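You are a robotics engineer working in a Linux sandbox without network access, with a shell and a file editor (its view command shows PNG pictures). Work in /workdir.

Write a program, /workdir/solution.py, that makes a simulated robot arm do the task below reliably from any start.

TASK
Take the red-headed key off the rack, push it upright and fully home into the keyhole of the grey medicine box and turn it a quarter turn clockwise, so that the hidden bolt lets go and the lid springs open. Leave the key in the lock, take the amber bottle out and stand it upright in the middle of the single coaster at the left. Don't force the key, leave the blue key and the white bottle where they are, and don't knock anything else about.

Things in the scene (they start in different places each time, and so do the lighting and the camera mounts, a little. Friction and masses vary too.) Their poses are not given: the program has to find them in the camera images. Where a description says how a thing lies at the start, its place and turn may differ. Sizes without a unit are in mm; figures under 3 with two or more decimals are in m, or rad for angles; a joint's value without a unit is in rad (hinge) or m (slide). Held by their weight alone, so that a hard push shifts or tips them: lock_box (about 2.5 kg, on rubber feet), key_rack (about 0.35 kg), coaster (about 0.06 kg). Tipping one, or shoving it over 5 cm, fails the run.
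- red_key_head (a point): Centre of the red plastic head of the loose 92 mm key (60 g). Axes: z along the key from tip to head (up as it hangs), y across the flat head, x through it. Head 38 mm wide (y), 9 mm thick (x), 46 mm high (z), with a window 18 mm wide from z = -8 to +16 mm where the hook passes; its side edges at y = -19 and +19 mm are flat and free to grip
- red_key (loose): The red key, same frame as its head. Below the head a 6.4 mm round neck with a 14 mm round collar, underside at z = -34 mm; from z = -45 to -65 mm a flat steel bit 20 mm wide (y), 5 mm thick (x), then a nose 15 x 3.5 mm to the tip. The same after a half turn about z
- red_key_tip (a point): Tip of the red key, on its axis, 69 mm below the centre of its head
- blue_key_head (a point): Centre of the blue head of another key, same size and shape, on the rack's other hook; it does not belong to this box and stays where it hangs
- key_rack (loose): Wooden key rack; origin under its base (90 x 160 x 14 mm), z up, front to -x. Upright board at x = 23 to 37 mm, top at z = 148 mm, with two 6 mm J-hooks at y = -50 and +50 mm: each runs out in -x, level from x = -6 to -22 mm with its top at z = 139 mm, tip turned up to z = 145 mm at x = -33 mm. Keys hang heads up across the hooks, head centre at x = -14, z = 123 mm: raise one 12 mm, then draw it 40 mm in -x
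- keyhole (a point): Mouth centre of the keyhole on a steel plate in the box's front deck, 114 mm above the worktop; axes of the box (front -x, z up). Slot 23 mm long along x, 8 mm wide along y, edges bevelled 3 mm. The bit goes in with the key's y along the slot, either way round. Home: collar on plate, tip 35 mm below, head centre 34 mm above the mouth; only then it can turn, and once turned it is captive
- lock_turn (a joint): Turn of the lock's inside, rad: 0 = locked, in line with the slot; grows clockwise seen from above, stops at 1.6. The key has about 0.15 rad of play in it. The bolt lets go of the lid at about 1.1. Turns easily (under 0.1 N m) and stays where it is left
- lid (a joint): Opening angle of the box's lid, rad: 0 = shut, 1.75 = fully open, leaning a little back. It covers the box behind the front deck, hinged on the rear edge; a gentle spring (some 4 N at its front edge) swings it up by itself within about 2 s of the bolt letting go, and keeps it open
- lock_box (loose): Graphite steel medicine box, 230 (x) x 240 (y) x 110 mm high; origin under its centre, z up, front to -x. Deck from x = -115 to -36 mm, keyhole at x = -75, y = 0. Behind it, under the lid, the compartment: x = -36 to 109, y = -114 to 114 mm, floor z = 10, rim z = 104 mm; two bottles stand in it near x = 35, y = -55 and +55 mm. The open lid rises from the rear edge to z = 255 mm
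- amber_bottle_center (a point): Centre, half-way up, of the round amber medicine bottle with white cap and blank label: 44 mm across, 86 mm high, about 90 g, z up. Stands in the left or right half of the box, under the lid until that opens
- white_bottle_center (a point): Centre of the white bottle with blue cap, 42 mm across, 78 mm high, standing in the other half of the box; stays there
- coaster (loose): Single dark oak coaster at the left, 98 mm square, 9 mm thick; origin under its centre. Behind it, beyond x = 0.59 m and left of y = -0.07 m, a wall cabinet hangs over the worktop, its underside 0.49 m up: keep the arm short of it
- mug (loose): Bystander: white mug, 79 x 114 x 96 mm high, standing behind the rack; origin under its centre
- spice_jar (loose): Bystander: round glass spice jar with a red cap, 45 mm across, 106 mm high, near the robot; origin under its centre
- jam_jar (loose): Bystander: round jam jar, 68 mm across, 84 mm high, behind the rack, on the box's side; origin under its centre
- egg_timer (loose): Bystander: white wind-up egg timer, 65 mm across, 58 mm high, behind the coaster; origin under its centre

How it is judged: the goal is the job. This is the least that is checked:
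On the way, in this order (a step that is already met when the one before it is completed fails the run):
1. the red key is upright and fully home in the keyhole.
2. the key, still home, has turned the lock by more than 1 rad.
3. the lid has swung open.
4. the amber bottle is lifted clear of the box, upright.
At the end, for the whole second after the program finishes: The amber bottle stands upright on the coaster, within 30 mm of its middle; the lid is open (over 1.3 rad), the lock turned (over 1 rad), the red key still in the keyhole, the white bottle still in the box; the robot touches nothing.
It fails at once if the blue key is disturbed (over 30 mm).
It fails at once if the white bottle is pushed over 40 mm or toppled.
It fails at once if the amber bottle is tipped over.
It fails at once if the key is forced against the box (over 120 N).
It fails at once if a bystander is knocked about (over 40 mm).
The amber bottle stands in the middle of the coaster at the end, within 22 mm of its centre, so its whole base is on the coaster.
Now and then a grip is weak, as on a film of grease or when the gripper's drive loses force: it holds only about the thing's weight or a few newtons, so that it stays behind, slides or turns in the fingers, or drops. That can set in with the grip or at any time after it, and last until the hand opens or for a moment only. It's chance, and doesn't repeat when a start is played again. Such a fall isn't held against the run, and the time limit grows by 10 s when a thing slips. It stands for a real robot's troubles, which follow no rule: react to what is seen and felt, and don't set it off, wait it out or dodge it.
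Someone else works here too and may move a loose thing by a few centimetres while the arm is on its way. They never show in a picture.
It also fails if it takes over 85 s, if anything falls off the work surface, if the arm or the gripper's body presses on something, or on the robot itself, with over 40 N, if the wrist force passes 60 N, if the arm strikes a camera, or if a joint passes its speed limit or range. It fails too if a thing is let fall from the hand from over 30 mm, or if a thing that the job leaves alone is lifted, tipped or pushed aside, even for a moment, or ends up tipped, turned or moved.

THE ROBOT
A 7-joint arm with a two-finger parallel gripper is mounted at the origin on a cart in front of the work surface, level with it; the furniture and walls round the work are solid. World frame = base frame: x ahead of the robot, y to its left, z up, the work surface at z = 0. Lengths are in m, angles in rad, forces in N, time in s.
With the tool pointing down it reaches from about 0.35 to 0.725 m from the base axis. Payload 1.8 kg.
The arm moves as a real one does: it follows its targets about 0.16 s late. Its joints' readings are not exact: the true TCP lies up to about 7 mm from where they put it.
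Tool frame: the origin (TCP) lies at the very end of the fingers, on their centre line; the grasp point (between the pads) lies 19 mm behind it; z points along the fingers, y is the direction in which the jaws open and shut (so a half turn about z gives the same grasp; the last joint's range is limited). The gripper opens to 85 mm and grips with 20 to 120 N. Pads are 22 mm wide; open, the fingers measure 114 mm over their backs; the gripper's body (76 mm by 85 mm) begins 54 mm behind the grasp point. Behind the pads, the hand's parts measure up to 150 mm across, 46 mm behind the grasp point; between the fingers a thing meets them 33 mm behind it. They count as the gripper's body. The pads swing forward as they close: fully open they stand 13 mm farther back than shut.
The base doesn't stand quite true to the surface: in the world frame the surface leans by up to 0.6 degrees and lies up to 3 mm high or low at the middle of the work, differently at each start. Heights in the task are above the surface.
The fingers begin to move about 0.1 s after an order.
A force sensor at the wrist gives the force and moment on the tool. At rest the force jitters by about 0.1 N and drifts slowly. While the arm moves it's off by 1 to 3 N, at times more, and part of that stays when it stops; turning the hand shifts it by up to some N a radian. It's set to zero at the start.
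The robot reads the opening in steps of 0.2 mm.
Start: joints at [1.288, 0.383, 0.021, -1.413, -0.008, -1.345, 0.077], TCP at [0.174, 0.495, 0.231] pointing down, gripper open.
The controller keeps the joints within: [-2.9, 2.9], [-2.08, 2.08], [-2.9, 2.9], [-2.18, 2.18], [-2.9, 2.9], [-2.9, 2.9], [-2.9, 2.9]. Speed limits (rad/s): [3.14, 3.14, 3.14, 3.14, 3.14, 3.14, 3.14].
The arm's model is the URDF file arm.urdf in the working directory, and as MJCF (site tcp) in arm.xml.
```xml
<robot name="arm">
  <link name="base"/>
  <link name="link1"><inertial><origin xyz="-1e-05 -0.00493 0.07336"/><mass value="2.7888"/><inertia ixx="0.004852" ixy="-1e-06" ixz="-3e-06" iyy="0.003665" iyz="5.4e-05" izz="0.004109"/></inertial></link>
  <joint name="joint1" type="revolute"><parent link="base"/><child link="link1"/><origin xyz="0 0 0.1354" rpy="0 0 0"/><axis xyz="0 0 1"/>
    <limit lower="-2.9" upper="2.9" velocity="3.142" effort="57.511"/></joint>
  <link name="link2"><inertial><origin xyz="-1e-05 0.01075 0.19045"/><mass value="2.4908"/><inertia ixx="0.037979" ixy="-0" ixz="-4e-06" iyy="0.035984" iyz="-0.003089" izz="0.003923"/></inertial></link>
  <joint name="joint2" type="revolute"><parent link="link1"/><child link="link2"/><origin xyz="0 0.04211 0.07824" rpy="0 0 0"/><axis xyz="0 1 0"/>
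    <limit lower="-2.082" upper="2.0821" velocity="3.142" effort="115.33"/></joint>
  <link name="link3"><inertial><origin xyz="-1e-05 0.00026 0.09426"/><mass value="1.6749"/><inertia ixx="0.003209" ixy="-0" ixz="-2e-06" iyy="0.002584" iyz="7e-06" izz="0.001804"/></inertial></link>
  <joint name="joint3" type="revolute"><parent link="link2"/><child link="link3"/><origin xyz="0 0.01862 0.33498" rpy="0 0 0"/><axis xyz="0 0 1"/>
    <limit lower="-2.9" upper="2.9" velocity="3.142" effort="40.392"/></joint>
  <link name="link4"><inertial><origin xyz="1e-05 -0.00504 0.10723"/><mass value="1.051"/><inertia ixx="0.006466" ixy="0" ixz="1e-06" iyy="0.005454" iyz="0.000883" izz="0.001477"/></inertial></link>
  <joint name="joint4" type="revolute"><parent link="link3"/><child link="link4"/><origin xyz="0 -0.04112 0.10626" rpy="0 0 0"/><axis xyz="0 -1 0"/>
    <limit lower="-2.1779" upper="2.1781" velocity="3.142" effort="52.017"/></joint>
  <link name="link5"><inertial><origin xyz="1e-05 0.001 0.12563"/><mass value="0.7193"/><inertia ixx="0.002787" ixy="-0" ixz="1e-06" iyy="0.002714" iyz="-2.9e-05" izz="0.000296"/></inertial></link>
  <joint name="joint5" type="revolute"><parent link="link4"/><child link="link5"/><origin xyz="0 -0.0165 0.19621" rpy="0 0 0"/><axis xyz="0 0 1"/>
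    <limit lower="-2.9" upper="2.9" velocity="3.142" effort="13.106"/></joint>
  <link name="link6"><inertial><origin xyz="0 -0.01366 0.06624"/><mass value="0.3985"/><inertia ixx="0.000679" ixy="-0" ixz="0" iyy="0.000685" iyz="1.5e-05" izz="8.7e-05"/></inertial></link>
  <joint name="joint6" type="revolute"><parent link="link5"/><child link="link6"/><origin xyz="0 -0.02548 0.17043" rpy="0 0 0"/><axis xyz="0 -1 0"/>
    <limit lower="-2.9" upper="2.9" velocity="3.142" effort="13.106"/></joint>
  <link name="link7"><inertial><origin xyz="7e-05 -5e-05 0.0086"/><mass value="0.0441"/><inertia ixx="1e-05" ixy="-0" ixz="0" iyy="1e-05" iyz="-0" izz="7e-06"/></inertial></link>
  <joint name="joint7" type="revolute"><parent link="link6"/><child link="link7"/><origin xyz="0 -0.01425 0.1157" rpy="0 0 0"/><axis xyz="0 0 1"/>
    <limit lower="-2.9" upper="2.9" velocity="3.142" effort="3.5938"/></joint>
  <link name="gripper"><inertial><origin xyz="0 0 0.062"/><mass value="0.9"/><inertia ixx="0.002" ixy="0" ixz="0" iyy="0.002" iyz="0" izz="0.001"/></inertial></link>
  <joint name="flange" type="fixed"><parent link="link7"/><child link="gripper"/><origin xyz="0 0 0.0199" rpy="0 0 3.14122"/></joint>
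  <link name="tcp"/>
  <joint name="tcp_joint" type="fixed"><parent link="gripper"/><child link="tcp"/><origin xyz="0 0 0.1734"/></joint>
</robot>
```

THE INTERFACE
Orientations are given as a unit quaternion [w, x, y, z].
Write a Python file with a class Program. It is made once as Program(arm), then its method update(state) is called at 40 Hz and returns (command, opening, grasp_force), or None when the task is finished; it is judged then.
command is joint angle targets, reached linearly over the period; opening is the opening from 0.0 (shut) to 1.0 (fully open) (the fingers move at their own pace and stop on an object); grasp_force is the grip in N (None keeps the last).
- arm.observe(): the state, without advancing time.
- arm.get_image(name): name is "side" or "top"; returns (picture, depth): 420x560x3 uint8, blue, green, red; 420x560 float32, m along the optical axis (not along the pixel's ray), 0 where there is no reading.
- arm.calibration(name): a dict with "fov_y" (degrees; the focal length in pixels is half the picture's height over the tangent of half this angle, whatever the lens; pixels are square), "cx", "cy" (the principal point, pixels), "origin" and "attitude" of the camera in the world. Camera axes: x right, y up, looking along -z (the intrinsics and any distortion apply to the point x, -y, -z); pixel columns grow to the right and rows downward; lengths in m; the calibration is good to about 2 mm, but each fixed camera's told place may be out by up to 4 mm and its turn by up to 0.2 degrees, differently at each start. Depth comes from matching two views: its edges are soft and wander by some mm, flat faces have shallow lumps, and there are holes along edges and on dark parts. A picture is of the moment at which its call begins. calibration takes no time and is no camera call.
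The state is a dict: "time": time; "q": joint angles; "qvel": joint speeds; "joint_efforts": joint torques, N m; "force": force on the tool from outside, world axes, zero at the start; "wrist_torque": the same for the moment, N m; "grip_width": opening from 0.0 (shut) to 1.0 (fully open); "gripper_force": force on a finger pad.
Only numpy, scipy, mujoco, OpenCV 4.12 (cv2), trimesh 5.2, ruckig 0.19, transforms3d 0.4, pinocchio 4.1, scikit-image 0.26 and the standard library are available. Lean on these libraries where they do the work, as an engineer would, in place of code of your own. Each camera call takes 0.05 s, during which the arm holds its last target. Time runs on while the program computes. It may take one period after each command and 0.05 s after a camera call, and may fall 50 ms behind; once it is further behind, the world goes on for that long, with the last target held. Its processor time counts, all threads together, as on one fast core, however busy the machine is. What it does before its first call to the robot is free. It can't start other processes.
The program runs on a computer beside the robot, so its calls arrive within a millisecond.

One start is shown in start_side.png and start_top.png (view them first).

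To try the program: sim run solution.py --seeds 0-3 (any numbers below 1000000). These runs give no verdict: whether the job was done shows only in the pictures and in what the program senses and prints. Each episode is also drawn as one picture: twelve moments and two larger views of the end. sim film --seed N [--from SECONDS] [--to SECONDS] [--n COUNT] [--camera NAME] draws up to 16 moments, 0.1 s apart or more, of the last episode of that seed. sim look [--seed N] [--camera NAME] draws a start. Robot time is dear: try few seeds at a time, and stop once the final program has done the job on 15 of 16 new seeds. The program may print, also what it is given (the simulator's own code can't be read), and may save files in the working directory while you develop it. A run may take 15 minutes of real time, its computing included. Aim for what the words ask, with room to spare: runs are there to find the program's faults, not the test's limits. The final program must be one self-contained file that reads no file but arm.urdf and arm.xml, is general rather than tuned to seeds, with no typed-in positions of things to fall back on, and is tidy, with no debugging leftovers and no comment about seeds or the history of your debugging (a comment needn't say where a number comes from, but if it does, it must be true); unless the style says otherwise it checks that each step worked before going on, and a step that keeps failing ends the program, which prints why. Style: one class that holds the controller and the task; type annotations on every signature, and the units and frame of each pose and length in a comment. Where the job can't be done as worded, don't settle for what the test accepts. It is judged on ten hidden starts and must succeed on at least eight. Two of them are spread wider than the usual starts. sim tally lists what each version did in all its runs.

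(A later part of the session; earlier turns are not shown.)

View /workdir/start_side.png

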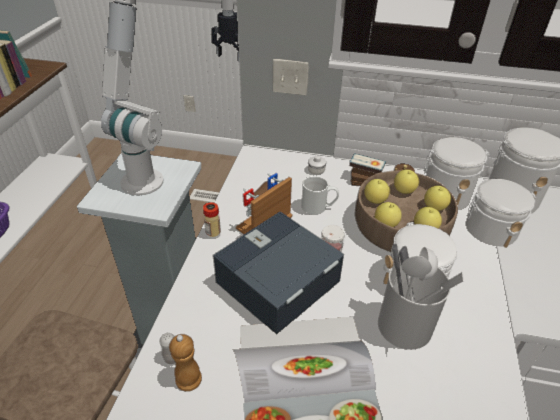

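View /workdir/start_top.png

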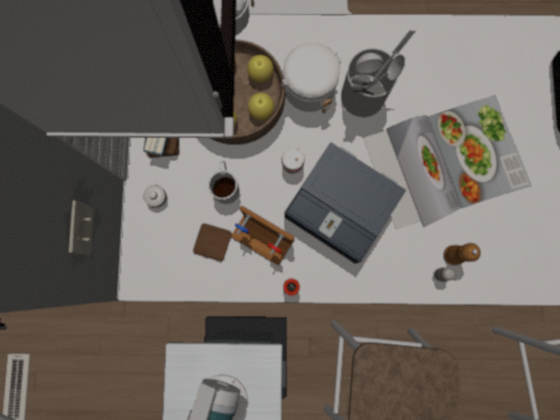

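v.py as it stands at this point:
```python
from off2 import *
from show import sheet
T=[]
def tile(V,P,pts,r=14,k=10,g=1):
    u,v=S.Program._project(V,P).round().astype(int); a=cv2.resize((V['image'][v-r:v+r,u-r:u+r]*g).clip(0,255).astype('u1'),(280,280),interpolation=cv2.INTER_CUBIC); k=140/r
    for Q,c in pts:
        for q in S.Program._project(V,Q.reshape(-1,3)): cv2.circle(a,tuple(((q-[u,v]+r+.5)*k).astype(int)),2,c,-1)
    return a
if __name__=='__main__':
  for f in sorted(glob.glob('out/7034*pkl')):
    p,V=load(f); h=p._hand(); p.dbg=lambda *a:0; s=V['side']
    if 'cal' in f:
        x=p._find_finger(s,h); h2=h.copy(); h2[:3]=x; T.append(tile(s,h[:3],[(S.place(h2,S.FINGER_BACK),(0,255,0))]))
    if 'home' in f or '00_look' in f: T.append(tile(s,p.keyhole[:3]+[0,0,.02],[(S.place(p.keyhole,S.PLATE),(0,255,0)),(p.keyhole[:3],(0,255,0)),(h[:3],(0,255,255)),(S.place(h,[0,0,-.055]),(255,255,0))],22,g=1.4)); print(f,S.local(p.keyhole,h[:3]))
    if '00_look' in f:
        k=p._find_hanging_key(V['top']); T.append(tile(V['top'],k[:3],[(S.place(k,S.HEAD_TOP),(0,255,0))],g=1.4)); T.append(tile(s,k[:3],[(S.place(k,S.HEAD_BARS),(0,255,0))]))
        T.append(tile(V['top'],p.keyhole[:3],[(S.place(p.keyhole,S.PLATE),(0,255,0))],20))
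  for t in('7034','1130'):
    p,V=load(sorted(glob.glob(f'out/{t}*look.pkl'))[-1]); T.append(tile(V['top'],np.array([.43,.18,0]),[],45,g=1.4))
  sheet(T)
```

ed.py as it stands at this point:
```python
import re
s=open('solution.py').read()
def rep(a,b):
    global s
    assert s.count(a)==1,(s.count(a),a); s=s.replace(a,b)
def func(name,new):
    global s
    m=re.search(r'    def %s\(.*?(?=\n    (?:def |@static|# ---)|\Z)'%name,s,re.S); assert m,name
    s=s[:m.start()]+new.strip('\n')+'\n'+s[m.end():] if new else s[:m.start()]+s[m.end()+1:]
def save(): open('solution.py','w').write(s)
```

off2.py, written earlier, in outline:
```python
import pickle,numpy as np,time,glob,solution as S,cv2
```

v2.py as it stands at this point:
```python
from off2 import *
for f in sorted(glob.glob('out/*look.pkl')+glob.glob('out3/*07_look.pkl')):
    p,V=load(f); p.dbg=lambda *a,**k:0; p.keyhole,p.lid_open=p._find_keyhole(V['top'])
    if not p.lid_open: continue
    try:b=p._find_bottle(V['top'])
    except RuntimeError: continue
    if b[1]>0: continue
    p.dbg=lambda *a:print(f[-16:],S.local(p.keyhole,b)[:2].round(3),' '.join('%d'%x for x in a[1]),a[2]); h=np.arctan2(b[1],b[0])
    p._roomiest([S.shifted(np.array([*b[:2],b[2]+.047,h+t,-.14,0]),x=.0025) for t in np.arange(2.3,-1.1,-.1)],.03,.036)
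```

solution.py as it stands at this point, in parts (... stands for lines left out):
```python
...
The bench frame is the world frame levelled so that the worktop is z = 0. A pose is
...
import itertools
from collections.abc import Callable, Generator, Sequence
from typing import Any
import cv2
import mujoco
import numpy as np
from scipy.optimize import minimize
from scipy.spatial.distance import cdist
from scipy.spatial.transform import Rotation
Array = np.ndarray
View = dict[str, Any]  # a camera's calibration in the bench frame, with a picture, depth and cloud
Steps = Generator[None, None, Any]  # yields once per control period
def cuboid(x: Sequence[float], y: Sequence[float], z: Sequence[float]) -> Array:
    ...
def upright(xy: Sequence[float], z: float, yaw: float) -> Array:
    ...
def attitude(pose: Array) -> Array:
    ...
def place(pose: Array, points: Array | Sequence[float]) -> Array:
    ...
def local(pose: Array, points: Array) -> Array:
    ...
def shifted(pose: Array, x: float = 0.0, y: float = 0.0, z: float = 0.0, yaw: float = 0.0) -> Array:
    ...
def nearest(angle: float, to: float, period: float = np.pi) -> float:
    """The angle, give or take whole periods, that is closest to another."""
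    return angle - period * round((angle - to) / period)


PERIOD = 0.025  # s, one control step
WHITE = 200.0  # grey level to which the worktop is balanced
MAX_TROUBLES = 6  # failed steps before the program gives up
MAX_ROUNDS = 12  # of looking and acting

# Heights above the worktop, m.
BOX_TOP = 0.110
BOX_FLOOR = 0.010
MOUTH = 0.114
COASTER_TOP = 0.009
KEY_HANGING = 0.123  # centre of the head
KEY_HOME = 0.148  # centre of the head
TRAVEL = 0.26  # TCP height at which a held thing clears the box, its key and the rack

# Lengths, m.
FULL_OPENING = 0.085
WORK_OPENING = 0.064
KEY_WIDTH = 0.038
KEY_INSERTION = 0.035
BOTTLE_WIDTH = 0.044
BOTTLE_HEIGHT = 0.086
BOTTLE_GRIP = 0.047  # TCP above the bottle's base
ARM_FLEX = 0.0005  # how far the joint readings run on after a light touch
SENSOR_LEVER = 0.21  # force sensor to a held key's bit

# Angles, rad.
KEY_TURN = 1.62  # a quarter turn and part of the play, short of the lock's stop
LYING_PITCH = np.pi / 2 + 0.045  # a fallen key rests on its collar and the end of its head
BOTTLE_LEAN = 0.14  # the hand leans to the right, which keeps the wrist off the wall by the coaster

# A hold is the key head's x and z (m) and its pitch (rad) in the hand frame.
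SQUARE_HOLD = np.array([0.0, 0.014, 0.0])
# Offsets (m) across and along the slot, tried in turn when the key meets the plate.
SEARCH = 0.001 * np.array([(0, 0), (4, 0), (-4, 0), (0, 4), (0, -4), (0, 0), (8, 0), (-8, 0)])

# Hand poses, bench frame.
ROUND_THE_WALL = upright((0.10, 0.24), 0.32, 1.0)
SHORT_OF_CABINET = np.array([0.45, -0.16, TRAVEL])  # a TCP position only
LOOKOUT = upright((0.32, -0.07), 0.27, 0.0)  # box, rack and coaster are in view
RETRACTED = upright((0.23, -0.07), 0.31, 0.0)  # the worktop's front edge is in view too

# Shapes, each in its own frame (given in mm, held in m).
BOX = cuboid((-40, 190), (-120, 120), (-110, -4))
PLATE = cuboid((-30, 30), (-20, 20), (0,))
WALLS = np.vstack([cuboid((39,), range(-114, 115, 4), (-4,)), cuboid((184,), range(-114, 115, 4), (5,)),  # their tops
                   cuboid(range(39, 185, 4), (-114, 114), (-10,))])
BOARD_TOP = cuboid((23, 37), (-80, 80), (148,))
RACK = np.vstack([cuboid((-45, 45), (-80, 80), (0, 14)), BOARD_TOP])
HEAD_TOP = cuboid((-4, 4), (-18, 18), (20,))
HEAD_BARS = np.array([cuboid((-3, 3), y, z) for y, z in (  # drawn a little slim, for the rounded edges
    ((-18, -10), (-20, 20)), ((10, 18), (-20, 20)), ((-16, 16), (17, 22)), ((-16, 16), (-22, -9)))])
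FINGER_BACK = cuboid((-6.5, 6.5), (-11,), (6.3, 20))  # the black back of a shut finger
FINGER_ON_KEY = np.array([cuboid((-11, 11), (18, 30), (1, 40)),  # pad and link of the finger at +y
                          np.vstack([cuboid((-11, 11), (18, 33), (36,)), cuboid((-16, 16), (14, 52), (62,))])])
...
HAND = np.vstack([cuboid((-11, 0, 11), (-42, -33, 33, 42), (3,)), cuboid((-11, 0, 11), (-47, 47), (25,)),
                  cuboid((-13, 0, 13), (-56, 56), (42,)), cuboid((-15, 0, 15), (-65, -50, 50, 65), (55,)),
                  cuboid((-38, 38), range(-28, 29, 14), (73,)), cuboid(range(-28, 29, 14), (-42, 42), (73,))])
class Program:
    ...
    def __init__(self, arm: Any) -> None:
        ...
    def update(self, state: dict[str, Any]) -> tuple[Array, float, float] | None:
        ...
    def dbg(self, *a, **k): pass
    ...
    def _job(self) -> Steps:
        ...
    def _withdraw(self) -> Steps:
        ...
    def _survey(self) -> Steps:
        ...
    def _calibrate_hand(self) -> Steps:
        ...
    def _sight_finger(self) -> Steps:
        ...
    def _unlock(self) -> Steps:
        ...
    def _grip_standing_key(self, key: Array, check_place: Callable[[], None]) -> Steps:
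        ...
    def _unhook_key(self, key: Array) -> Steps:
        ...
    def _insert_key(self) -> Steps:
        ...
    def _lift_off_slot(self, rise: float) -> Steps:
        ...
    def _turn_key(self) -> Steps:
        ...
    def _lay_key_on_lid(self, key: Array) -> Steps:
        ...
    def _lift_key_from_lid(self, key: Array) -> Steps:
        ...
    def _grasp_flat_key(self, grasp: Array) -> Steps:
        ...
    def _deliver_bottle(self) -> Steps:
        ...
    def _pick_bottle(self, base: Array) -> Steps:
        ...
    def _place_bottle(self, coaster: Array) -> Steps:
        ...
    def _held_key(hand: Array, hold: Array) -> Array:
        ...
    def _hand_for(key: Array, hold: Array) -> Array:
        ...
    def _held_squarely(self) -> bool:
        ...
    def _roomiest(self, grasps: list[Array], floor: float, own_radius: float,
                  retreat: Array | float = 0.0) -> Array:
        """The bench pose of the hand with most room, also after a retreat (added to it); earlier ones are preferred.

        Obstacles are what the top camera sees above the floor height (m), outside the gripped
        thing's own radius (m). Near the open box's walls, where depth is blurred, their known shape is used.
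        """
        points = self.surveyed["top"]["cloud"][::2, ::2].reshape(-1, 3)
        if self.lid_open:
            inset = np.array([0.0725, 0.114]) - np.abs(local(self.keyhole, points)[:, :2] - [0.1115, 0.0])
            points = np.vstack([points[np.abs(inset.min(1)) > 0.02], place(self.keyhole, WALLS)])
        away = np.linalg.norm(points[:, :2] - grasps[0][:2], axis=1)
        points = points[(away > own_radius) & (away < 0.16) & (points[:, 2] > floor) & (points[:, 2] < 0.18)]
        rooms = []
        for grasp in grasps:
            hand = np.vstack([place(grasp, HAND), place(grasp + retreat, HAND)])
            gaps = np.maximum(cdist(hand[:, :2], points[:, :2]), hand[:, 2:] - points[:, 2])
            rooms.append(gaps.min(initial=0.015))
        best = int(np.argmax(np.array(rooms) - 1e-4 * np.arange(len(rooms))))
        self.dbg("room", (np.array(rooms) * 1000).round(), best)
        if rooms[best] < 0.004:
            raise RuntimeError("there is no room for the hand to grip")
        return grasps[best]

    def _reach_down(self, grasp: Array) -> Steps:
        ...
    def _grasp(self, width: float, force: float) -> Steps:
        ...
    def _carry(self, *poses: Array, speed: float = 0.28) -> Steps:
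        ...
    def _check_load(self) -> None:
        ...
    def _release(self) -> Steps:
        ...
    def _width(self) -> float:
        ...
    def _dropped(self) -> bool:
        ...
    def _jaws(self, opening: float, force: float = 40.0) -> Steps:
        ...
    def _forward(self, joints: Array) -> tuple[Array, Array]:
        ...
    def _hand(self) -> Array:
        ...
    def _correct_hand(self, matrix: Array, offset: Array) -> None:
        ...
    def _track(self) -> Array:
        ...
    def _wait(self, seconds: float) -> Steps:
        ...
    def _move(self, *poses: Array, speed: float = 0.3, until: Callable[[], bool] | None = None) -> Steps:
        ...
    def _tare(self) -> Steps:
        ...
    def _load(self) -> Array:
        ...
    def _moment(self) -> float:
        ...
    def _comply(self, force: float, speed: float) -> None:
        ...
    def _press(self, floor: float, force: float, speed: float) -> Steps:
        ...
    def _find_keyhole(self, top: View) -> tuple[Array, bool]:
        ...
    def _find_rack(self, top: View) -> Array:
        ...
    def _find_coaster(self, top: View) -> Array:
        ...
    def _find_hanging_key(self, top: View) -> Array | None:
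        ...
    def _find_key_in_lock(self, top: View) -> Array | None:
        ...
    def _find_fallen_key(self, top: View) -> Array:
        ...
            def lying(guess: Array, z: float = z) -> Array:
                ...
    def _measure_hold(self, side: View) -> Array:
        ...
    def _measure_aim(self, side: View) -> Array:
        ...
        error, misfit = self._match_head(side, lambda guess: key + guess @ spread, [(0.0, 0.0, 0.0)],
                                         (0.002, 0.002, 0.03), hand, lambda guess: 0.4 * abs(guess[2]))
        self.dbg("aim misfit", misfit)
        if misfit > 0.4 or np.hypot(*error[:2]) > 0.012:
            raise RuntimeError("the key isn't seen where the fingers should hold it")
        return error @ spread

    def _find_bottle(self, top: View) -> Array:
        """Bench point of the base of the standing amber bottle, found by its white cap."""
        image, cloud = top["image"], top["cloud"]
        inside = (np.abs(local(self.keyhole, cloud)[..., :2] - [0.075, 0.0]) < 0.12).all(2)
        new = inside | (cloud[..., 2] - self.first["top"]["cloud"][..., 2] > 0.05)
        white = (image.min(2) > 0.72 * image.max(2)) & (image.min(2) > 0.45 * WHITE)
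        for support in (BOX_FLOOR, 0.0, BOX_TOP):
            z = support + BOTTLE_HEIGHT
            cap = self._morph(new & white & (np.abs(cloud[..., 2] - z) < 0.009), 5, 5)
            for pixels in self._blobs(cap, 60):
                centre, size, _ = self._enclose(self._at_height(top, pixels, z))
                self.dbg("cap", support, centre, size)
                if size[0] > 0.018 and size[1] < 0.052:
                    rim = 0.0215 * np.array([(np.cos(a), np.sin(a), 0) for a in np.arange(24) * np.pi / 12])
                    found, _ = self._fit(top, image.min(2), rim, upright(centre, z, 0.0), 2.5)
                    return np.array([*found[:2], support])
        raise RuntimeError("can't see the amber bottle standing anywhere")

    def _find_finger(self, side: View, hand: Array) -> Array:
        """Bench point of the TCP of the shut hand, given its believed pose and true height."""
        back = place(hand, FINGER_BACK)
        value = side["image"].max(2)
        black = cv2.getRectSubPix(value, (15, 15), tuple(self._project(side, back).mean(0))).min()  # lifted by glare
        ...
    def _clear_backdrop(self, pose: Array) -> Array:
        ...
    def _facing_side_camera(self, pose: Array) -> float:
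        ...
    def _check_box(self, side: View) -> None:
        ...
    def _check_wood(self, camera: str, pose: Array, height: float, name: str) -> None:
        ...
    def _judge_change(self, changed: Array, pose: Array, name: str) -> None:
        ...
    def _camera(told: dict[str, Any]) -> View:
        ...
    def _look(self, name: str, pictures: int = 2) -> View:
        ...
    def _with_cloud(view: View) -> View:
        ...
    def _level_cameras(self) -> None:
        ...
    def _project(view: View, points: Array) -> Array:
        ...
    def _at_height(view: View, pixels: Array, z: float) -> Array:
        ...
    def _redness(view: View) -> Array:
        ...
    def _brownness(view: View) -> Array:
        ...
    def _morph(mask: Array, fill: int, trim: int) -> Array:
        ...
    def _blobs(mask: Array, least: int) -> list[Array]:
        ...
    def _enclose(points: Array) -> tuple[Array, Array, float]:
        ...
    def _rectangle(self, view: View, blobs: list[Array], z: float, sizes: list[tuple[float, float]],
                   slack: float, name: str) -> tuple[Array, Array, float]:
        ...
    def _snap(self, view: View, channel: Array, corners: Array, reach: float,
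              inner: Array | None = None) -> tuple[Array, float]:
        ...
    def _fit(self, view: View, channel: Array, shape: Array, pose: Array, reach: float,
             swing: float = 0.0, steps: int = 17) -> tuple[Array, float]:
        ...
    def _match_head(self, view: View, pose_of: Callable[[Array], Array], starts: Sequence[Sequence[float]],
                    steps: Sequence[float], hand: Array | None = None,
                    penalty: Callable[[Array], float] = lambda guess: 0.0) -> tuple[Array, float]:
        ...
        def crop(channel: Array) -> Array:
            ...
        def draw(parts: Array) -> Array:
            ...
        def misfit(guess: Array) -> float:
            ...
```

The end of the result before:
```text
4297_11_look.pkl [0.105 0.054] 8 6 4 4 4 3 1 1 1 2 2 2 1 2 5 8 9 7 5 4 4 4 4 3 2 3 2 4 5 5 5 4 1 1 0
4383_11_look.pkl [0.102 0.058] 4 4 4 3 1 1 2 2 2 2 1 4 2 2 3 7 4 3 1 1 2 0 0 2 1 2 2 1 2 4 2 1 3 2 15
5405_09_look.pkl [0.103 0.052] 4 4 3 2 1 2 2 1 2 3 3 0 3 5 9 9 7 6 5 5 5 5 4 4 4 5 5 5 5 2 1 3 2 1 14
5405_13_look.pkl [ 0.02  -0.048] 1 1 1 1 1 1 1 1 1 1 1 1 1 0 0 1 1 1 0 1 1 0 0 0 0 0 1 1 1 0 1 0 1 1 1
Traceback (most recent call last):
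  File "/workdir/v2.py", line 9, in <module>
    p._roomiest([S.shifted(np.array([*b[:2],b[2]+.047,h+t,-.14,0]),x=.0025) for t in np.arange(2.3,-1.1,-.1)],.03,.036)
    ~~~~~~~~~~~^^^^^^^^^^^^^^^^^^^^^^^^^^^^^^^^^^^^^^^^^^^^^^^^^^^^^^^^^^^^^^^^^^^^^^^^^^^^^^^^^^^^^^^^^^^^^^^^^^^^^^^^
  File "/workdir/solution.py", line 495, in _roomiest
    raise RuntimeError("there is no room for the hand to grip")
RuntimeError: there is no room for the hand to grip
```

```bash
cd /workdir; cat > v2.py <<'E'
from v import *
from scipy.spatial.distance import cdist
p,V=load('out/5405_13_look.pkl'); p.lid_open=True; print(p._find_bottle(V['top'])); T=[tile(V['top'],p.keyhole[:3],[],70)]
for f in('out/4383_11_look.pkl','out/4297_11_look.pkl'):
    p,V=load(f); p.dbg=lambda *a:0; b=p._find_bottle(V['top']); h=np.arctan2(b[1],b[0]); P=V['top']['cloud'][::2,::2].reshape(-1,3)
    ins=np.array([.0725,.114])-np.abs(S.local(p.keyhole,P)[:,:2]-[.1115,0]); P=P[np.abs(ins.min(1))>.02]; a=np.linalg.norm(P[:,:2]-b[:2],axis=1); P=P[(a>.036)&(a<.16)&(P[:,2]>.03)&(P[:,2]<.18)]
    for t in np.arange(2.3,-1.1,-.2):
        g=S.shifted(np.array([*b[:2],.057,h+t,-.14,0]),x=.0025); H=S.place(g,S.HAND); o=[]
        for Q in(P,S.place(p.keyhole,S.WALLS)):
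            G=np.maximum(cdist(H[:,:2],Q[:,:2]),H[:,2:]-Q[:,2]); i,j=np.unravel_index(G.argmin(),G.shape); o+=[round(G.min()*1000),(S.HAND[i]*1000).round(),(S.local(p.keyhole,Q[j])*1000).round()]
        print(round(g[3]-p.keyhole[3],2),*o)
    T.append(tile(V['top'],b,[],70))
sheet([cv2.resize(t,None,fx=1.7,fy=1.7) for t in T],3)
E
python3 v2.py
```

View /workdir/pics/a.png

```text
    cap 0.01 [ 0.4211 -0.2043] [0.0131 0.0263]
    cap 0.01 [ 0.41   -0.3705] [0.0337 0.0368]
[ 0.4094 -0.3657  0.01  ]
2.18 24 [15. 65. 55.] [19. 25. -2.] 4 [15. 65. 55.] [39. 30. -4.]
1.98 21 [15. 65. 55.] [18. 41. -4.] 4 [15. 65. 55.] [39. 38. -4.]
1.78 18 [15. 65. 55.] [18. 52. -4.] 2 [ 0. 65. 55.] [39. 38. -4.]
1.58 18 [ 0. 65. 55.] [18. 52. -4.] 2 [-15.  65.  55.] [39. 38. -4.]
1.38 16 [-15.  65.  55.] [18. 52. -4.] 2 [ 0. 65. 55.] [39. 66. -4.]
1.18 17 [-15.  65.  55.] [17. 68. -5.] 1 [ 0. 65. 55.] [39. 78. -4.]
0.98 19 [-15.  65.  55.] [18. 80. -6.] 3 [-15.  65.  55.] [39. 78. -4.]
0.78 23 [-15.  65.  55.] [19. 91. -7.] 3 [-15.  65.  55.] [39. 90. -4.]
0.58 30 [-38.  28.  73.] [18. 52. -4.] 4 [13. 56. 42.] [ 79. 114. -10.]
0.38 27 [-15. -65.  55.] [112. -36. -25.] 1 [13. 56. 42.] [ 91. 114. -10.]
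0.18 30 [  0. -65.  55.] [112. -36. -25.] 2 [ 0. 56. 42.] [ 87. 114. -10.]
-0.02 29 [ 15. -65.  55.] [112. -36. -25.] 0 [ 0. 56. 42.] [ 99. 114. -10.]
-0.22 33 [ 15. -65.  55.] [112. -36. -25.] 1 [ 0. 56. 42.] [111. 114. -10.]
-0.42 31 [-38. -28.  73.] [18. 52. -4.] 2 [-13.  56.  42.] [111. 114. -10.]
-0.62 30 [-15. -65.  55.] [19. 25. -2.] 2 [-13.  56.  42.] [119. 114. -10.]
-0.82 22 [-15. -65.  55.] [19. 25. -2.] 2 [-15. -65.  55.] [39. 30. -4.]
-1.02 18 [-15. -65.  55.] [18. 41. -4.] 3 [-15. -65.  55.] [39. 42. -4.]
2.22 31 [15. 65. 55.] [17. 26. -5.] 8 [15. 65. 55.] [39. 22. -4.]
2.02 24 [15. 65. 55.] [18. 34. -2.] 4 [15. 65. 55.] [39. 34. -4.]
1.82 23 [15. 65. 55.] [19. 56. -6.] 4 [15. 65. 55.] [39. 46. -4.]
1.62 22 [15. 65. 55.] [19. 56. -6.] 1 [ 0. 65. 55.] [39. 46. -4.]
1.42 22 [ 0. 65. 55.] [19. 56. -6.] 2 [ 0. 65. 55.] [39. 58. -4.]
1.22 19 [-15.  65.  55.] [19. 56. -6.] 2 [-15.  65.  55.] [39. 58. -4.]
1.02 22 [-15.  65.  55.] [18. 68. -0.] 1 [-15.  65.  55.] [39. 70. -4.]
0.82 27 [-15.  65.  55.] [18. 91. -2.] 5 [-15.  65.  55.] [39. 86. -4.]
0.62 26 [-15. -65.  55.] [122. -36. -26.] 9 [13. 56. 42.] [ 79. 114. -10.]
0.42 23 [-15. -65.  55.] [116. -34. -28.] 5 [13. 56. 42.] [ 91. 114. -10.]
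0.22 25 [  0. -65.  55.] [116. -34. -28.] 3 [13. 56. 42.] [103. 114. -10.]
0.02 26 [ 15. -65.  55.] [122. -36. -26.] 4 [13. 56. 42.] [115. 114. -10.]
-0.18 27 [ 15. -65.  55.] [116. -34. -28.] 2 [-13.  56.  42.] [ 99. 114. -10.]
-0.38 35 [ 15. -65.  55.] [108. -40. -35.] 2 [-13.  56.  42.] [111. 114. -10.]
-0.58 33 [-38. -28.  73.] [19. 56. -6.] 4 [-13.  56.  42.] [123. 114. -10.]
-0.78 29 [-15. -65.  55.] [17. 26. -5.] 5 [-15.  65.  55.] [135. 114. -10.]
-0.98 22 [-15. -65.  55.] [18. 34. -2.] 1 [-15. -65.  55.] [39. 34. -4.]
```

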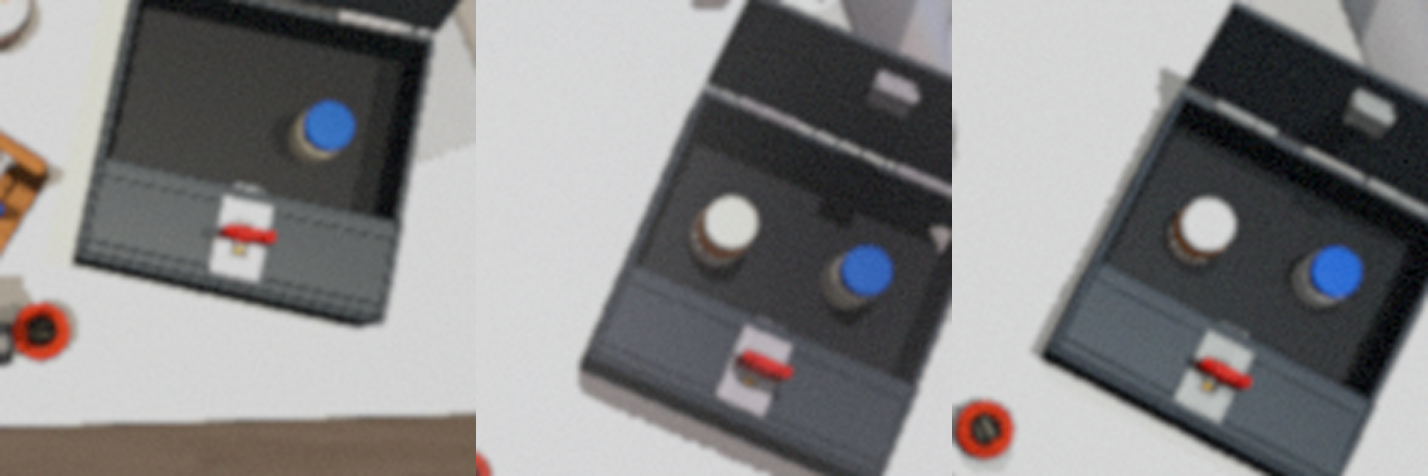

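```bash
cd /workdir; python3 - <<'E'
from ed import *
rep('BOTTLE_GRIP = 0.047  # TCP above the bottle\'s base','BOTTLE_GRIP = 0.054  # TCP above the bottle\'s base, so that the knuckles stay above the box\'s rim')
func('_find_bottle','''
    def _find_bottle(self, top: View) -> Array:
        """Bench point of the base of the standing amber bottle, found by its white cap."""
        image, cloud = top["image"], top["cloud"]
        inside = (np.abs(local(self.keyhole, cloud)[..., :2] - COMPARTMENT[0]) < COMPARTMENT[1] - 0.008).all(2)
        new = inside | (cloud[..., 2] - self.first["top"]["cloud"][..., 2] > 0.05)
        white = (image.min(2) > 0.72 * image.max(2)) & (image.min(2) > 0.45 * WHITE)
        for support in (BOX_FLOOR, 0.0, BOX_TOP):  # the coaster is as high as the box's floor
            z = support + BOTTLE_HEIGHT
            caps = self._blobs(self._morph(new & white & (np.abs(cloud[..., 2] - z) < 0.009), 5, 5), 60)
            found = [self._enclose(self._at_height(top, pixels, z)) for pixels in caps]
            found = [(size[1] / size[0], centre) for centre, size, _ in found if size[0] > 0.018 and size[1] < 0.05]
            if found:
                roundest = min(found, key=lambda each: each[0])[1]
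                cap, _ = self._fit(top, image.min(2), CAP, upright(roundest, z, 0.0), 2.5)
                return np.array([*cap[:2], support])
        raise RuntimeError("can't see the amber bottle standing anywhere; it may have toppled")
''')
rep('''np.array([0.0725, 0.114]) - np.abs(local(self.keyhole, points)[:, :2] - [0.1115, 0.0])''','''COMPARTMENT[1] - np.abs(local(self.keyhole, points)[:, :2] - COMPARTMENT[0])''')
rep('WALLS = np','COMPARTMENT = np.array([(111.5, 0.0), (72.5, 114.0)]) / 1000  # middle and half size in x and y\nWALLS = np')
rep('BOARD_TOP = cuboid','CAP = 0.021 * np.array([(np.cos(angle), np.sin(angle), 0.0) for angle in np.arange(24) * np.pi / 12])\nBOARD_TOP = cuboid')
rep('if rooms[best] < 0.004:','if rooms[best] < 0.003:')
save()
E
cat > v2.py <<'E'
from off2 import *
for f in sorted(glob.glob('out/*look.pkl')+glob.glob('out3/*look.pkl')):
    p,V=load(f); p.dbg=lambda *a,**k:0
    if '_00_' in f: F=V
    p.first=F; p.keyhole,p.lid_open=p._find_keyhole(V['top'])
    if not p.lid_open: continue
    try:b=p._find_bottle(V['top'])
    except RuntimeError: print(f,'none'); continue
    if b[1]>0: print(f,b-p._find_coaster(V['top'])[:3]); continue
    p.dbg=lambda *a:print(f[-16:],S.local(p.keyhole,b)[:2].round(3),' '.join('%d'%x for x in a[1]),a[2]); h=np.arctan2(b[1],b[0])
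    p._roomiest([S.shifted(np.array([*b[:2],b[2]+.054,h+t,-.14,0]),x=.0025) for t in np.arange(2.3,-1.1,-.1)],.03,.036)
E
python3 v2.py; sed -n 55,480p solution.py
```

```text
4297_11_look.pkl [0.105 0.054] 11 11 9 8 8 6 6 6 6 6 6 6 6 6 6 8 9 7 5 4 3 3 4 3 2 3 2 3 4 6 6 6 6 6 0
out/4297_15_look.pkl [ 0.0031 -0.0002  0.001 ]
4383_11_look.pkl [0.102 0.058] 11 8 8 6 6 6 6 5 5 4 5 6 6 6 6 7 4 3 3 3 2 2 0 2 2 2 2 1 2 4 6 6 6 5 0
out/4383_15_look.pkl [ 0.0009 -0.0003  0.001 ]
5405_09_look.pkl [0.103 0.052] 9 8 7 6 6 6 6 6 6 6 6 6 6 6 9 9 7 6 5 5 5 5 4 4 4 5 6 8 6 6 6 6 6 6 0
out/5405_13_look.pkl [ 0.0001 -0.0003  0.001 ]
8731_19_look.pkl [0.111 0.056] 12 10 8 6 5 5 6 7 7 6 6 6 6 6 8 10 10 8 5 3 3 3 3 3 2 0 2 0 2 2 4 6 9 8 0
out/8731_23_look.pkl [ 0.0031 -0.0037  0.001 ]
3114_07_look.pkl [0.113 0.056] 4 3 3 4 6 6 5 6 6 7 9 11 11 9 6 4 3 3 3 3 2 0 2 0 2 1 3 5 8 10 8 7 6 6 12
out3/3114_11_look.pkl [ 0.0003 -0.003   0.001 ]
5852_07_look.pkl [ 0.105 -0.053] 8 8 6 6 6 6 6 6 6 6 6 6 8 6 4 3 3 2 3 4 4 4 4 5 6 8 10 7 6 6 6 6 6 6 0
out3/5852_11_look.pkl none
out3/5852_14_look.pkl [ 0.0039 -0.0037  0.001 ]
6376_07_look.pkl [ 0.109 -0.057] 9 7 7 7 8 7 6 6 6 6 6 6 7 6 4 2 0 2 2 2 1 1 2 2 3 3 3 5 7 10 7 6 6 6 0
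out3/6376_10_look.pkl none
out3/6376_12_look.pkl none
out3/6376_14_look.pkl none
out3/6376_16_look.pkl none
out3/6376_18_look.pkl none
8731_07_look.pkl [0.111 0.056] 12 10 8 6 5 5 6 6 7 6 6 6 6 6 8 10 10 8 5 3 3 3 3 3 2 1 2 0 2 2 4 6 9 8 0
out3/8731_10_look.pkl none
out3/8731_12_look.pkl none
out3/8731_14_look.pkl none
out3/8731_16_look.pkl none
out3/8731_18_look.pkl none
9825_07_look.pkl [ 0.109 -0.051] 10 9 8 7 8 6 6 6 6 6 6 6 6 8 11 8 6 5 5 5 5 6 6 6 6 7 9 10 13 10 7 6 6 6 28
out3/9825_10_look.pkl none
out3/9825_13_look.pkl [ 0.0044 -0.0058  0.001 ]


def nearest(angle: float, to: float, period: float = np.pi) -> float:
    """The angle, give or take whole periods, that is closest to another."""
    return angle - period * round((angle - to) / period)


PERIOD = 0.025  # s, one control step
WHITE = 200.0  # grey level to which the worktop is balanced
MAX_TROUBLES = 6  # failed steps before the program gives up
MAX_ROUNDS = 12  # of looking and acting

# Heights above the worktop, m.
BOX_TOP = 0.110
BOX_FLOOR = 0.010
MOUTH = 0.114
COASTER_TOP = 0.009
KEY_HANGING = 0.123  # centre of the head
KEY_HOME = 0.148  # centre of the head
TRAVEL = 0.26  # TCP height at which a held thing clears the box, its key and the rack

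# Lengths, m.
FULL_OPENING = 0.085
WORK_OPENING = 0.064
KEY_WIDTH = 0.038
KEY_INSERTION = 0.035
BOTTLE_WIDTH = 0.044
BOTTLE_HEIGHT = 0.086
BOTTLE_GRIP = 0.054  # TCP above the bottle's base, so that the knuckles stay above the box's rim
ARM_FLEX = 0.0005  # how far the joint readings run on after a light touch
SENSOR_LEVER = 0.21  # force sensor to a held key's bit

# Angles, rad.
KEY_TURN = 1.62  # a quarter turn and part of the play, short of the lock's stop
LYING_PITCH = np.pi / 2 + 0.045  # a fallen key rests on its collar and the end of its head
BOTTLE_LEAN = 0.14  # the hand leans to the right, which keeps the wrist off the wall by the coaster

# A hold is the key head's x and z (m) and its pitch (rad) in the hand frame.
SQUARE_HOLD = np.array([0.0, 0.014, 0.0])
# Offsets (m) across and along the slot, tried in turn when the key meets the plate.
SEARCH = 0.001 * np.array([(0, 0), (4, 0), (-4, 0), (0, 4), (0, -4), (0, 0), (8, 0), (-8, 0)])

# Hand poses, bench frame.
ROUND_THE_WALL = upright((0.10, 0.24), 0.32, 1.0)
SHORT_OF_CABINET = np.array([0.45, -0.16, TRAVEL])  # a TCP position only
LOOKOUT = upright((0.32, -0.07), 0.27, 0.0)  # box, rack and coaster are in view
RETRACTED = upright((0.23, -0.07), 0.31, 0.0)  # the worktop's front edge is in view too

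# Shapes, each in its own frame (given in mm, held in m).
BOX = cuboid((-40, 190), (-120, 120), (-110, -4))
PLATE = cuboid((-30, 30), (-20, 20), (0,))
COMPARTMENT = np.array([(111.5, 0.0), (72.5, 114.0)]) / 1000  # middle and half size in x and y
WALLS = np.vstack([cuboid((39,), range(-114, 115, 4), (-4,)), cuboid((184,), range(-114, 115, 4), (5,)),  # their tops
                   cuboid(range(39, 185, 4), (-114, 114), (-10,))])
CAP = 0.021 * np.array([(np.cos(angle), np.sin(angle), 0.0) for angle in np.arange(24) * np.pi / 12])
BOARD_TOP = cuboid((23, 37), (-80, 80), (148,))
RACK = np.vstack([cuboid((-45, 45), (-80, 80), (0, 14)), BOARD_TOP])
HEAD_TOP = cuboid((-4, 4), (-18, 18), (20,))
HEAD_BARS = np.array([cuboid((-3, 3), y, z) for y, z in (  # drawn a little slim, for the rounded edges
    ((-18, -10), (-20, 20)), ((10, 18), (-20, 20)), ((-16, 16), (17, 22)), ((-16, 16), (-22, -9)))])
FINGER_BACK = cuboid((-6.5, 6.5), (-11,), (6.3, 20))  # the black back of a shut finger
FINGER_ON_KEY = np.array([cuboid((-11, 11), (18, 30), (1, 40)),  # pad and link of the finger at +y
                          np.vstack([cuboid((-11, 11), (18, 33), (36,)), cuboid((-16, 16), (14, 52), (62,))])])
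# Underside of the hand at WORK_OPENING.
HAND = np.vstack([cuboid((-11, 0, 11), (-42, -33, 33, 42), (3,)), cuboid((-11, 0, 11), (-47, 47), (25,)),
                  cuboid((-13, 0, 13), (-56, 56), (42,)), cuboid((-15, 0, 15), (-65, -50, 50, 65), (55,)),
                  cuboid((-38, 38), range(-28, 29, 14), (73,)), cuboid(range(-28, 29, 14), (-42, 42), (73,))])


class Program:
    """The arm's controller and the task. A step that goes wrong raises RuntimeError."""

    def __init__(self, arm: Any) -> None:
        self.model = mujoco.MjModel.from_xml_path("arm.xml")
        self.data = mujoco.MjData(self.model)
        self.arm = arm
        self.state = arm.observe()
        self.cameras = {name: self._camera(arm.calibration(name)) for name in ("top", "side")}
        self.first: dict[str, View] = {}  # the views at the start
        self.surveyed: dict[str, View] = {}  # the views in which things were last located

        # Bench frame to the frame of the joint readings: attitudes, points, origin (m).
        self.bench_turn, self.bench_map, self.bench_origin = np.eye(3), np.eye(3), np.zeros(3)
        self.joints = self.state["q"].copy()  # rad, last command
        self.target = self._hand()  # bench pose of the hand
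        self.opening, self.grip = FULL_OPENING, 40.0  # m, N
        self.zero = np.zeros(6)  # wrist force (N) and moment (N m) out of contact

        self.keyhole, self.rack = np.zeros(6), np.zeros(6)  # bench poses
        self.calibrated = self.lid_open = self.unlocked = False
        self.held: float | None = None  # m, width of the thing in the hand, if any
        self.hold = SQUARE_HOLD
        self.alarms: dict[str, Array] = {}  # bench x, y (m) from which a thing last seemed to have moved
        self.search = itertools.cycle(SEARCH)
        self.script = self._job()

    def update(self, state: dict[str, Any]) -> tuple[Array, float, float] | None:
        """Advance the task by one control period."""
        self.state = state
        try:
            next(self.script)
        except StopIteration:
            return None
        except RuntimeError as reason:
            print(f"Stopped at {state['time']:.1f} s: {reason}")
            return None
        return self._track(), self.opening / FULL_OPENING, self.grip

    def dbg(self, *a, **k): pass

    # ------------------------------------------------------------------ the task

    def _job(self) -> Steps:
        """Look, take the next step from the state that is seen, and repeat until the job is done."""
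        self._level_cameras()
        self.opening = 0.0
        yield from self._move(ROUND_THE_WALL, LOOKOUT)
        troubles = []
        for _ in range(MAX_ROUNDS):
            try:
                yield from self._survey()
                if not self.calibrated:
                    yield from self._calibrate_hand()
                self.unlocked = self.unlocked or (yield from self._unlock())
                if self.unlocked and (yield from self._deliver_bottle()):
                    print(f"Done at {self.state['time']:.1f} s: the box is open and the bottle is on the coaster")
                    return
            except RuntimeError as trouble:
                print(f"{self.state['time']:.1f} s: {trouble}")
                self.dbg("trouble", shot="trouble")
                troubles.append(trouble)
                if len(troubles) == MAX_TROUBLES:
                    break
        yield from self._withdraw()
        aim = "stand the bottle on the coaster" if self.unlocked else "unlock the box"
        raise RuntimeError(f"could not {aim}: {troubles[-1] if troubles else 'the steps have no effect'}")

    def _withdraw(self) -> Steps:
        """Rise clear of the work and go to the lookout, keeping a held bottle upright."""
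        lookout = np.r_[LOOKOUT[:3], self.target[3:]] if self.held == BOTTLE_WIDTH else LOOKOUT
        if np.abs(self.target - lookout).max() > 0.02:
            yield from self._carry(shifted(self.target, z=max(0.0, TRAVEL - self.target[2])), lookout)

    def _survey(self) -> Steps:
        """Locate the box and the rack from the lookout."""
        yield from self._withdraw()
        yield from self._wait(0.25)
        self.surveyed = {name: self._look(name) for name in self.cameras}
        self.keyhole, self.lid_open = self._find_keyhole(self.surveyed["top"])
        self.rack = self._find_rack(self.surveyed["top"])
        self.dbg("survey", self.keyhole[:4], self.lid_open, self.rack[:4], shot="look")

    def _calibrate_hand(self) -> Steps:
        """Match the joint readings to the cameras: height by touching the box, x and y by sight.

        The arm's error changes with its reach, so the touch is on the near end of the deck and
        the finger is sighted over the keyhole and over the rack.
        """
        self.opening = 0.0
        deck = min((shifted(self.keyhole, y=y, z=BOX_TOP - MOUTH) for y in (-0.065, 0.065)),
                   key=lambda pose: np.hypot(*pose[:2]))
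        yield from self._move(shifted(deck, z=0.1), shifted(deck, z=0.017))
        yield from self._tare()
        touched = yield from self._press(BOX_TOP - 0.02, 6.0, 0.02)
        self._check_box(self._look("side"))
        if not touched:
            raise RuntimeError("the fingertips didn't meet the box")
        self.dbg("touch", self._hand()[2] - BOX_TOP, self._load())
        self._correct_hand(np.eye(3), np.array([0.0, 0.0, BOX_TOP - self._hand()[2] - ARM_FLEX]))
        believed, seen = [], []  # bench x + iy of the TCP, m
        for near in (shifted(self.keyhole, z=0.09), shifted(self.rack, x=-0.014, z=0.18)):
            spot = self._clear_backdrop(near)
            yield from self._move(shifted(self.target, z=max(0.0, 0.2 - self.target[2])), spot)
            error = yield from self._sight_finger()
            believed.append(complex(*spot[:2]))
            seen.append(complex(*(spot[:2] + error)))
            self.dbg("finger", np.round(seen[-1] - believed[-1], 4), shot="cal")
        scale = (seen[1] - seen[0]) / (believed[1] - believed[0])
        if abs(scale - 1) > 0.04:
            raise RuntimeError("the two sightings of the finger disagree")
        offset = seen[0] - scale * believed[0]
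        self._correct_hand(np.array([[scale.real, -scale.imag, 0], [scale.imag, scale.real, 0], [0, 0, 1]]),
                           np.array([offset.real, offset.imag, 0.0]))
        self.opening, self.calibrated = WORK_OPENING, True

    def _sight_finger(self) -> Steps:
        """Bench x and y (m) of the seen TCP less the believed one, averaged over a slow rise across pixel rows."""
        yield from self._wait(0.3)
        errors = []
        for step in range(24):
            self.target[2] += 0.02 * PERIOD
            yield
            if step > 4 and step % 3 == 2:
                hand = self._hand()
                errors.append(self._find_finger(self._look("side", 1), hand)[:2] - hand[:2])
        self.dbg("sd", 1000 * np.std(errors, axis=0), self.fs)
        return np.mean(errors, axis=0)

    def _unlock(self) -> Steps:
        """Bring the key on from wherever it is; True once it is seen turned and the lid open."""
        top = self.surveyed["top"]
        if self.held:
            pass
        elif (key := self._find_key_in_lock(top)) is not None:
            if self.lid_open and self.keyhole[3] + np.pi / 2 - key[3] > 1.35:
                return True
            yield from self._grip_standing_key(key, lambda: self._check_box(self._look("side")))
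            if key[2] < KEY_HOME + 0.01:
                yield from self._turn_key()
                return False
            yield from self._lift_off_slot(KEY_HOME + KEY_INSERTION + 0.015 - key[2])
        elif (key := self._find_hanging_key(top)) is not None:
            yield from self._unhook_key(key)
        else:
            yield from self._move(RETRACTED)
            yield from self._wait(0.2)
            self.surveyed["top"] = self._look("top")
            key = self._find_fallen_key(self.surveyed["top"])
            head_to_the_right = np.cos(key[3] - self.keyhole[3] + np.pi / 2) > 0.85
            if key[2] < BOX_TOP - 0.01 or not head_to_the_right:
                yield from self._lay_key_on_lid(key)
                return False
            yield from self._lift_key_from_lid(key)
        yield from self._insert_key()
        if self._held_squarely():
            yield from self._turn_key()
        else:
            yield from self._release()  # to be gripped squarely for the turn
        return False

    def _grip_standing_key(self, key: Array, check_place: Callable[[], None]) -> Steps:
        """Grip an upright key (bench pose) by its edges from above, checking that it is still there."""
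        grasp = self._hand_for(key, SQUARE_HOLD)
        yield from self._move(shifted(grasp, z=max(0.1, TRAVEL - 0.04 - grasp[2])), shifted(grasp, z=0.055))
        yield from self._tare()
        check_place()
        yield from self._reach_down(grasp)
        check_place()
        yield from self._grasp(KEY_WIDTH, 80.0)
        self.hold = SQUARE_HOLD

    def _unhook_key(self, key: Array) -> Steps:
        """Grip the hanging key (bench pose) by its edges, raise it and draw it off the hook."""
        yield from self._grip_standing_key(key, lambda: self._check_wood("side", self.rack, 0.15, "rack"))
        yield from self._carry(shifted(self.target, z=0.013), speed=0.04)
        yield from self._wait(0.2)
        self.dbg("raised", self._load())
        drawn = 0.0  # m
        for step in np.clip(0.1 * np.arange(1, 56), 0, 1) * 0.028 * PERIOD:
            along, across, _ = np.cross(self._load()[3:], [0, 0, -1]) @ attitude(key)  # N m, as pushed
            if along > 0.17 or self._dropped():
                self.dbg("snag", drawn, along, across)
                if not self._dropped():
                    yield from self._move(shifted(self.target, x=drawn), speed=0.05)
                    yield from self._move(shifted(self.target, z=-0.007), speed=0.05)
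                yield from self._release()
                raise RuntimeError("the key stayed on its hook")
            self.target = shifted(self.target, -step, np.sign(across) * (abs(across) > 0.09) * 0.012 * PERIOD)
            drawn += step
            yield
        self.dbg("drawn", local(key, self.target[:3]))
        yield from self._carry(shifted(self.target, x=-0.012), shifted(self.target, x=-0.012, z=0.11))

    def _insert_key(self) -> Steps:
        """Push the held key down into the slot, trying beside the spot if it meets the plate."""
        home = upright(self.keyhole[:2], KEY_HOME, self.keyhole[3] + np.pi / 2)
        over_lid = shifted(self.keyhole, x=0.045)  # a plain backdrop, and away from the box's edge
        shown = upright(over_lid[:2], KEY_HOME + 0.07, self._facing_side_camera(home) + 0.75)
        for _ in range(3):
            yield from self._carry(self._hand_for(shown, self.hold))
            yield from self._wait(0.35)
            self._check_load()
            self.hold = self._measure_hold(self._look("side"))
            self.dbg("hold", self.hold, shot="hold")
            yield from self._carry(self._hand_for(shifted(home, z=KEY_INSERTION + 0.012), self.hold), speed=0.12)
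            yield from self._tare()
            side = self._look("side")
            self._check_box(side)
            error, search = self._measure_aim(side), next(self.search)
            seat = self._hand_for(shifted(home, *search) - error, self.hold)
            self.dbg("aim", error, "try", search, shot="aim")
            yield from self._carry(shifted(seat, z=KEY_INSERTION + 0.008))
            pressed = yield from self._press(seat[2] - 0.010, 12.0, 0.025)
            self.dbg("pressed", pressed, local(shifted(home, *search), self._held_key(self._hand(), self.hold)[:3] + error[:3]), self._load(), shot="home")
            self._check_load()
            self.hold = self._measure_hold(self._look("side"))
            height = self._held_key(self._hand(), self.hold)[2] - KEY_HOME
            if height < 0.006:
                return
            yield from self._lift_off_slot(KEY_INSERTION + 0.015 - height)
        raise RuntimeError("the key doesn't find the slot")

    def _lift_off_slot(self, rise: float) -> Steps:
        """Raise the held key (m), but let go of it if the lock holds it back."""
        if not (yield from self._move(shifted(self.target, z=rise), speed=0.03, until=lambda: self._load()[2] < -5)):
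            self.target[2] = self._hand()[2]
            yield from self._release()
            raise RuntimeError("the key is caught in the lock")

    def _turn_key(self) -> Steps:
        """Keep the key pressed home and turn it clockwise about its own axis, yielding to the lock; let go."""
        if self._load()[2] < 7 and not (yield from self._press(self.target[2] - 0.008, 10.0, 0.02)):
            yield from self._release()
            raise RuntimeError("the key slides in the fingers")
        sweep = self.keyhole[3] + np.pi / 2 - KEY_TURN - self.target[3]
        blocked = False
        for step in np.diff(sweep * (1 - np.cos(np.linspace(0, np.pi, 100))) / 2):
            self.target = self._hand_for(shifted(self._held_key(self.target, self.hold), yaw=step), self.hold)
            self._comply(6.0, 0.008)
            self._check_load()
            if blocked := abs(self._load()[5]) > 0.5:
                self.target[3] = self._hand()[3]
                break
            yield
        yield from self._wait(0.25)
        self.dbg("turned", blocked, self._load(), self._width(), shot="turned")
        yield from self._release()
        if blocked:
            raise RuntimeError("the key resists turning")

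    def _lay_key_on_lid(self, key: Array) -> Steps:
        """Move a fallen key (bench pose) onto the lid, head to the right, where it can be taken aslant."""
        yaw = nearest(key[3], np.arctan2(key[1], key[0]))
        ends = local(self.rack, place(key, cuboid((0,), (-19, 19), (-69, 23))))
        under_hooks = np.any((np.abs(ends[:, 0]) < 0.045) & (np.abs(ends[:, 1]) < 0.09))
        out = shifted(self.rack, x=-0.045 - ends[:, 0].max() if under_hooks else 0.0, z=0.012) - self.rack
        grasps = [np.array([*place(key, [0, 0, -0.004])[:2], key[2], yaw, pitch, roll])
                  for pitch in (0, -0.3, 0.3, -0.6, 0.6) for roll in (0, -0.15, 0.15)]
        grasp = self._roomiest(grasps, key[2] + 0.012, 0.03, out)
        yield from self._grasp_flat_key(grasp)
        yield from self._carry(self.target + out, speed=0.08)
        lid_yaw = nearest(self.keyhole[3] - np.pi / 2 + yaw - key[3], self.keyhole[3], 2 * np.pi)
        lid = np.array([*shifted(self.keyhole, x=0.085)[:2], BOX_TOP, lid_yaw, *grasp[4:]])
        yield from self._carry(shifted(self.target, z=0.22 - self.target[2]), shifted(lid, z=0.1), shifted(lid, z=0.022))
        yield from self._tare()
        yield from self._press(BOX_TOP - 0.01, 4.0, 0.025)
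        yield from self._release()

    def _lift_key_from_lid(self, key: Array) -> Steps:
        """Take the key lying on the lid (bench pose) at 45 degrees, so that the hand can bring it upright."""
        grasp = np.array([*place(key, [0, 0, -0.004])[:2], key[2] + 0.004,
                          nearest(key[3] + np.pi, self.keyhole[3] + np.pi / 2, 2 * np.pi), -np.pi / 4, 0.0])
        yield from self._grasp_flat_key(grasp)
        head = local(self._hand(), key[:3])
        self.hold = np.array([head[0], head[2], -key[4] - grasp[4]])
        yield from self._carry(shifted(self.target, z=0.11))

    def _grasp_flat_key(self, grasp: Array) -> Steps:
        """Feel for the surface beside a lying key, near the given hand pose, and grip the key's edges."""
        yield from self._move(shifted(grasp, z=TRAVEL - grasp[2]), shifted(grasp, z=0.018))
        yield from self._tare()
        if not (yield from self._press(grasp[2] - 0.025, 5.0, 0.02)):
            raise RuntimeError("the fingertips met no surface beside the key")
        closing_advance = attitude(grasp)[:, 2] * 0.005  # m, the pads swing forward as they close
        self.target[2] = self._hand()[2] + closing_advance[2] + 0.001
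        yield from self._wait(0.3)
        self.dbg("flat", self._hand() - grasp, shot="flat")
        yield from self._grasp(KEY_WIDTH, 100.0)

    def _deliver_bottle(self) -> Steps:
        """Carry the amber bottle to the coaster; True once it is seen standing in the middle."""
        if not self.lid_open:
            raise RuntimeError("the lid isn't open")
        coaster = self._find_coaster(self.surveyed["top"])
        if not self.held:
            base = self._find_bottle(self.surveyed["top"])
            self.dbg("bottle", base, local(self.keyhole, base), "coaster", coaster[:2], base - coaster[:3])
            if np.linalg.norm(base - coaster[:3]) < 0.014:
                return True
            yield from self._pick_bottle(base)
        yield from self._place_bottle(coaster)
        return False

    def _pick_bottle(self, base: Array) -> Steps:
        """Grip the bottle whose base is at the given bench point and lift it clear."""
        heading = np.arctan2(base[1], base[0])
        grasps = [np.array([*base[:2], base[2] + BOTTLE_GRIP, heading + turn, -BOTTLE_LEAN, 0.0])
                  for turn in np.arange(2.3, -1.1, -0.1)]
        grasp = self._roomiest([shifted(each, x=0.0025) for each in grasps], base[2] + 0.02, 0.036)
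        yield from self._move(shifted(grasp, z=TRAVEL - grasp[2]), shifted(grasp, z=0.085))
        yield from self._tare()
        self._check_box(self._look("side"))
        yield from self._reach_down(grasp)
        yield from self._grasp(BOTTLE_WIDTH, 60.0)
        self.dbg("bottle grip", self._width(), self._load(), shot="bgrip")
        yield from self._carry(shifted(grasp, z=TRAVEL - grasp[2]), speed=0.15)

    def _place_bottle(self, coaster: Array) -> Steps:
        """Stand the held bottle on the coaster (bench pose), checking on the way down that it is still there."""
        spot = shifted(np.array([*coaster[:2], COASTER_TOP + BOTTLE_GRIP, np.pi / 2, -BOTTLE_LEAN, 0.0]), x=0.0025)
        route = [shifted(spot, z=TRAVEL - spot[2])]
        if self.target[1] < SHORT_OF_CABINET[1]:
            route.insert(0, np.r_[SHORT_OF_CABINET, (self.target[3:] + spot[3:]) / 2])
        yield from self._carry(*route)
        yield from self._wait(0.15)
        self._check_wood("top", coaster, 0.15, "coaster or the rack")
        yield from self._carry(shifted(spot, z=0.04), speed=0.17)
        yield from self._tare()
        self.dbg("above", shot="above")
        self._check_wood("top", coaster, 0.02, "coaster")
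        pressed = yield from self._press(spot[2] - 0.012, 4.0, 0.024)
        self.dbg("placed", pressed, self._hand() - spot, self._load(), shot="placed")
        yield from self._release()

    # ------------------------------------------------------------------ handling

    @staticmethod
    def _held_key(hand: Array, hold: Array) -> Array:
        """Bench pose of the key for a bench pose of the hand."""
        return np.array([*place(hand, [hold[0], 0.0, hold[1]]), hand[3], hand[4] + hold[2], hand[5]])

    @staticmethod
    def _hand_for(key: Array, hold: Array) -> Array:
        """Bench pose of the hand for a bench pose of the key."""
        hand = key - [0, 0, 0, 0, hold[2], 0]
        hand[:3] = place(hand, [-hold[0], 0.0, -hold[1]])
        return hand

    def _held_squarely(self) -> bool:
        return bool(np.all(np.abs(self.hold - SQUARE_HOLD) < (0.008, 0.008, 0.1)))

    def _roomiest(self, grasps: list[Array], floor: float, own_radius: float,
                  retreat: Array | float = 0.0) -> Array:
        """The bench pose of the hand with most room, also after a retreat (added to it); earlier ones are preferred.

        Obstacles are what the top camera sees above the floor height (m), outside the gripped
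```

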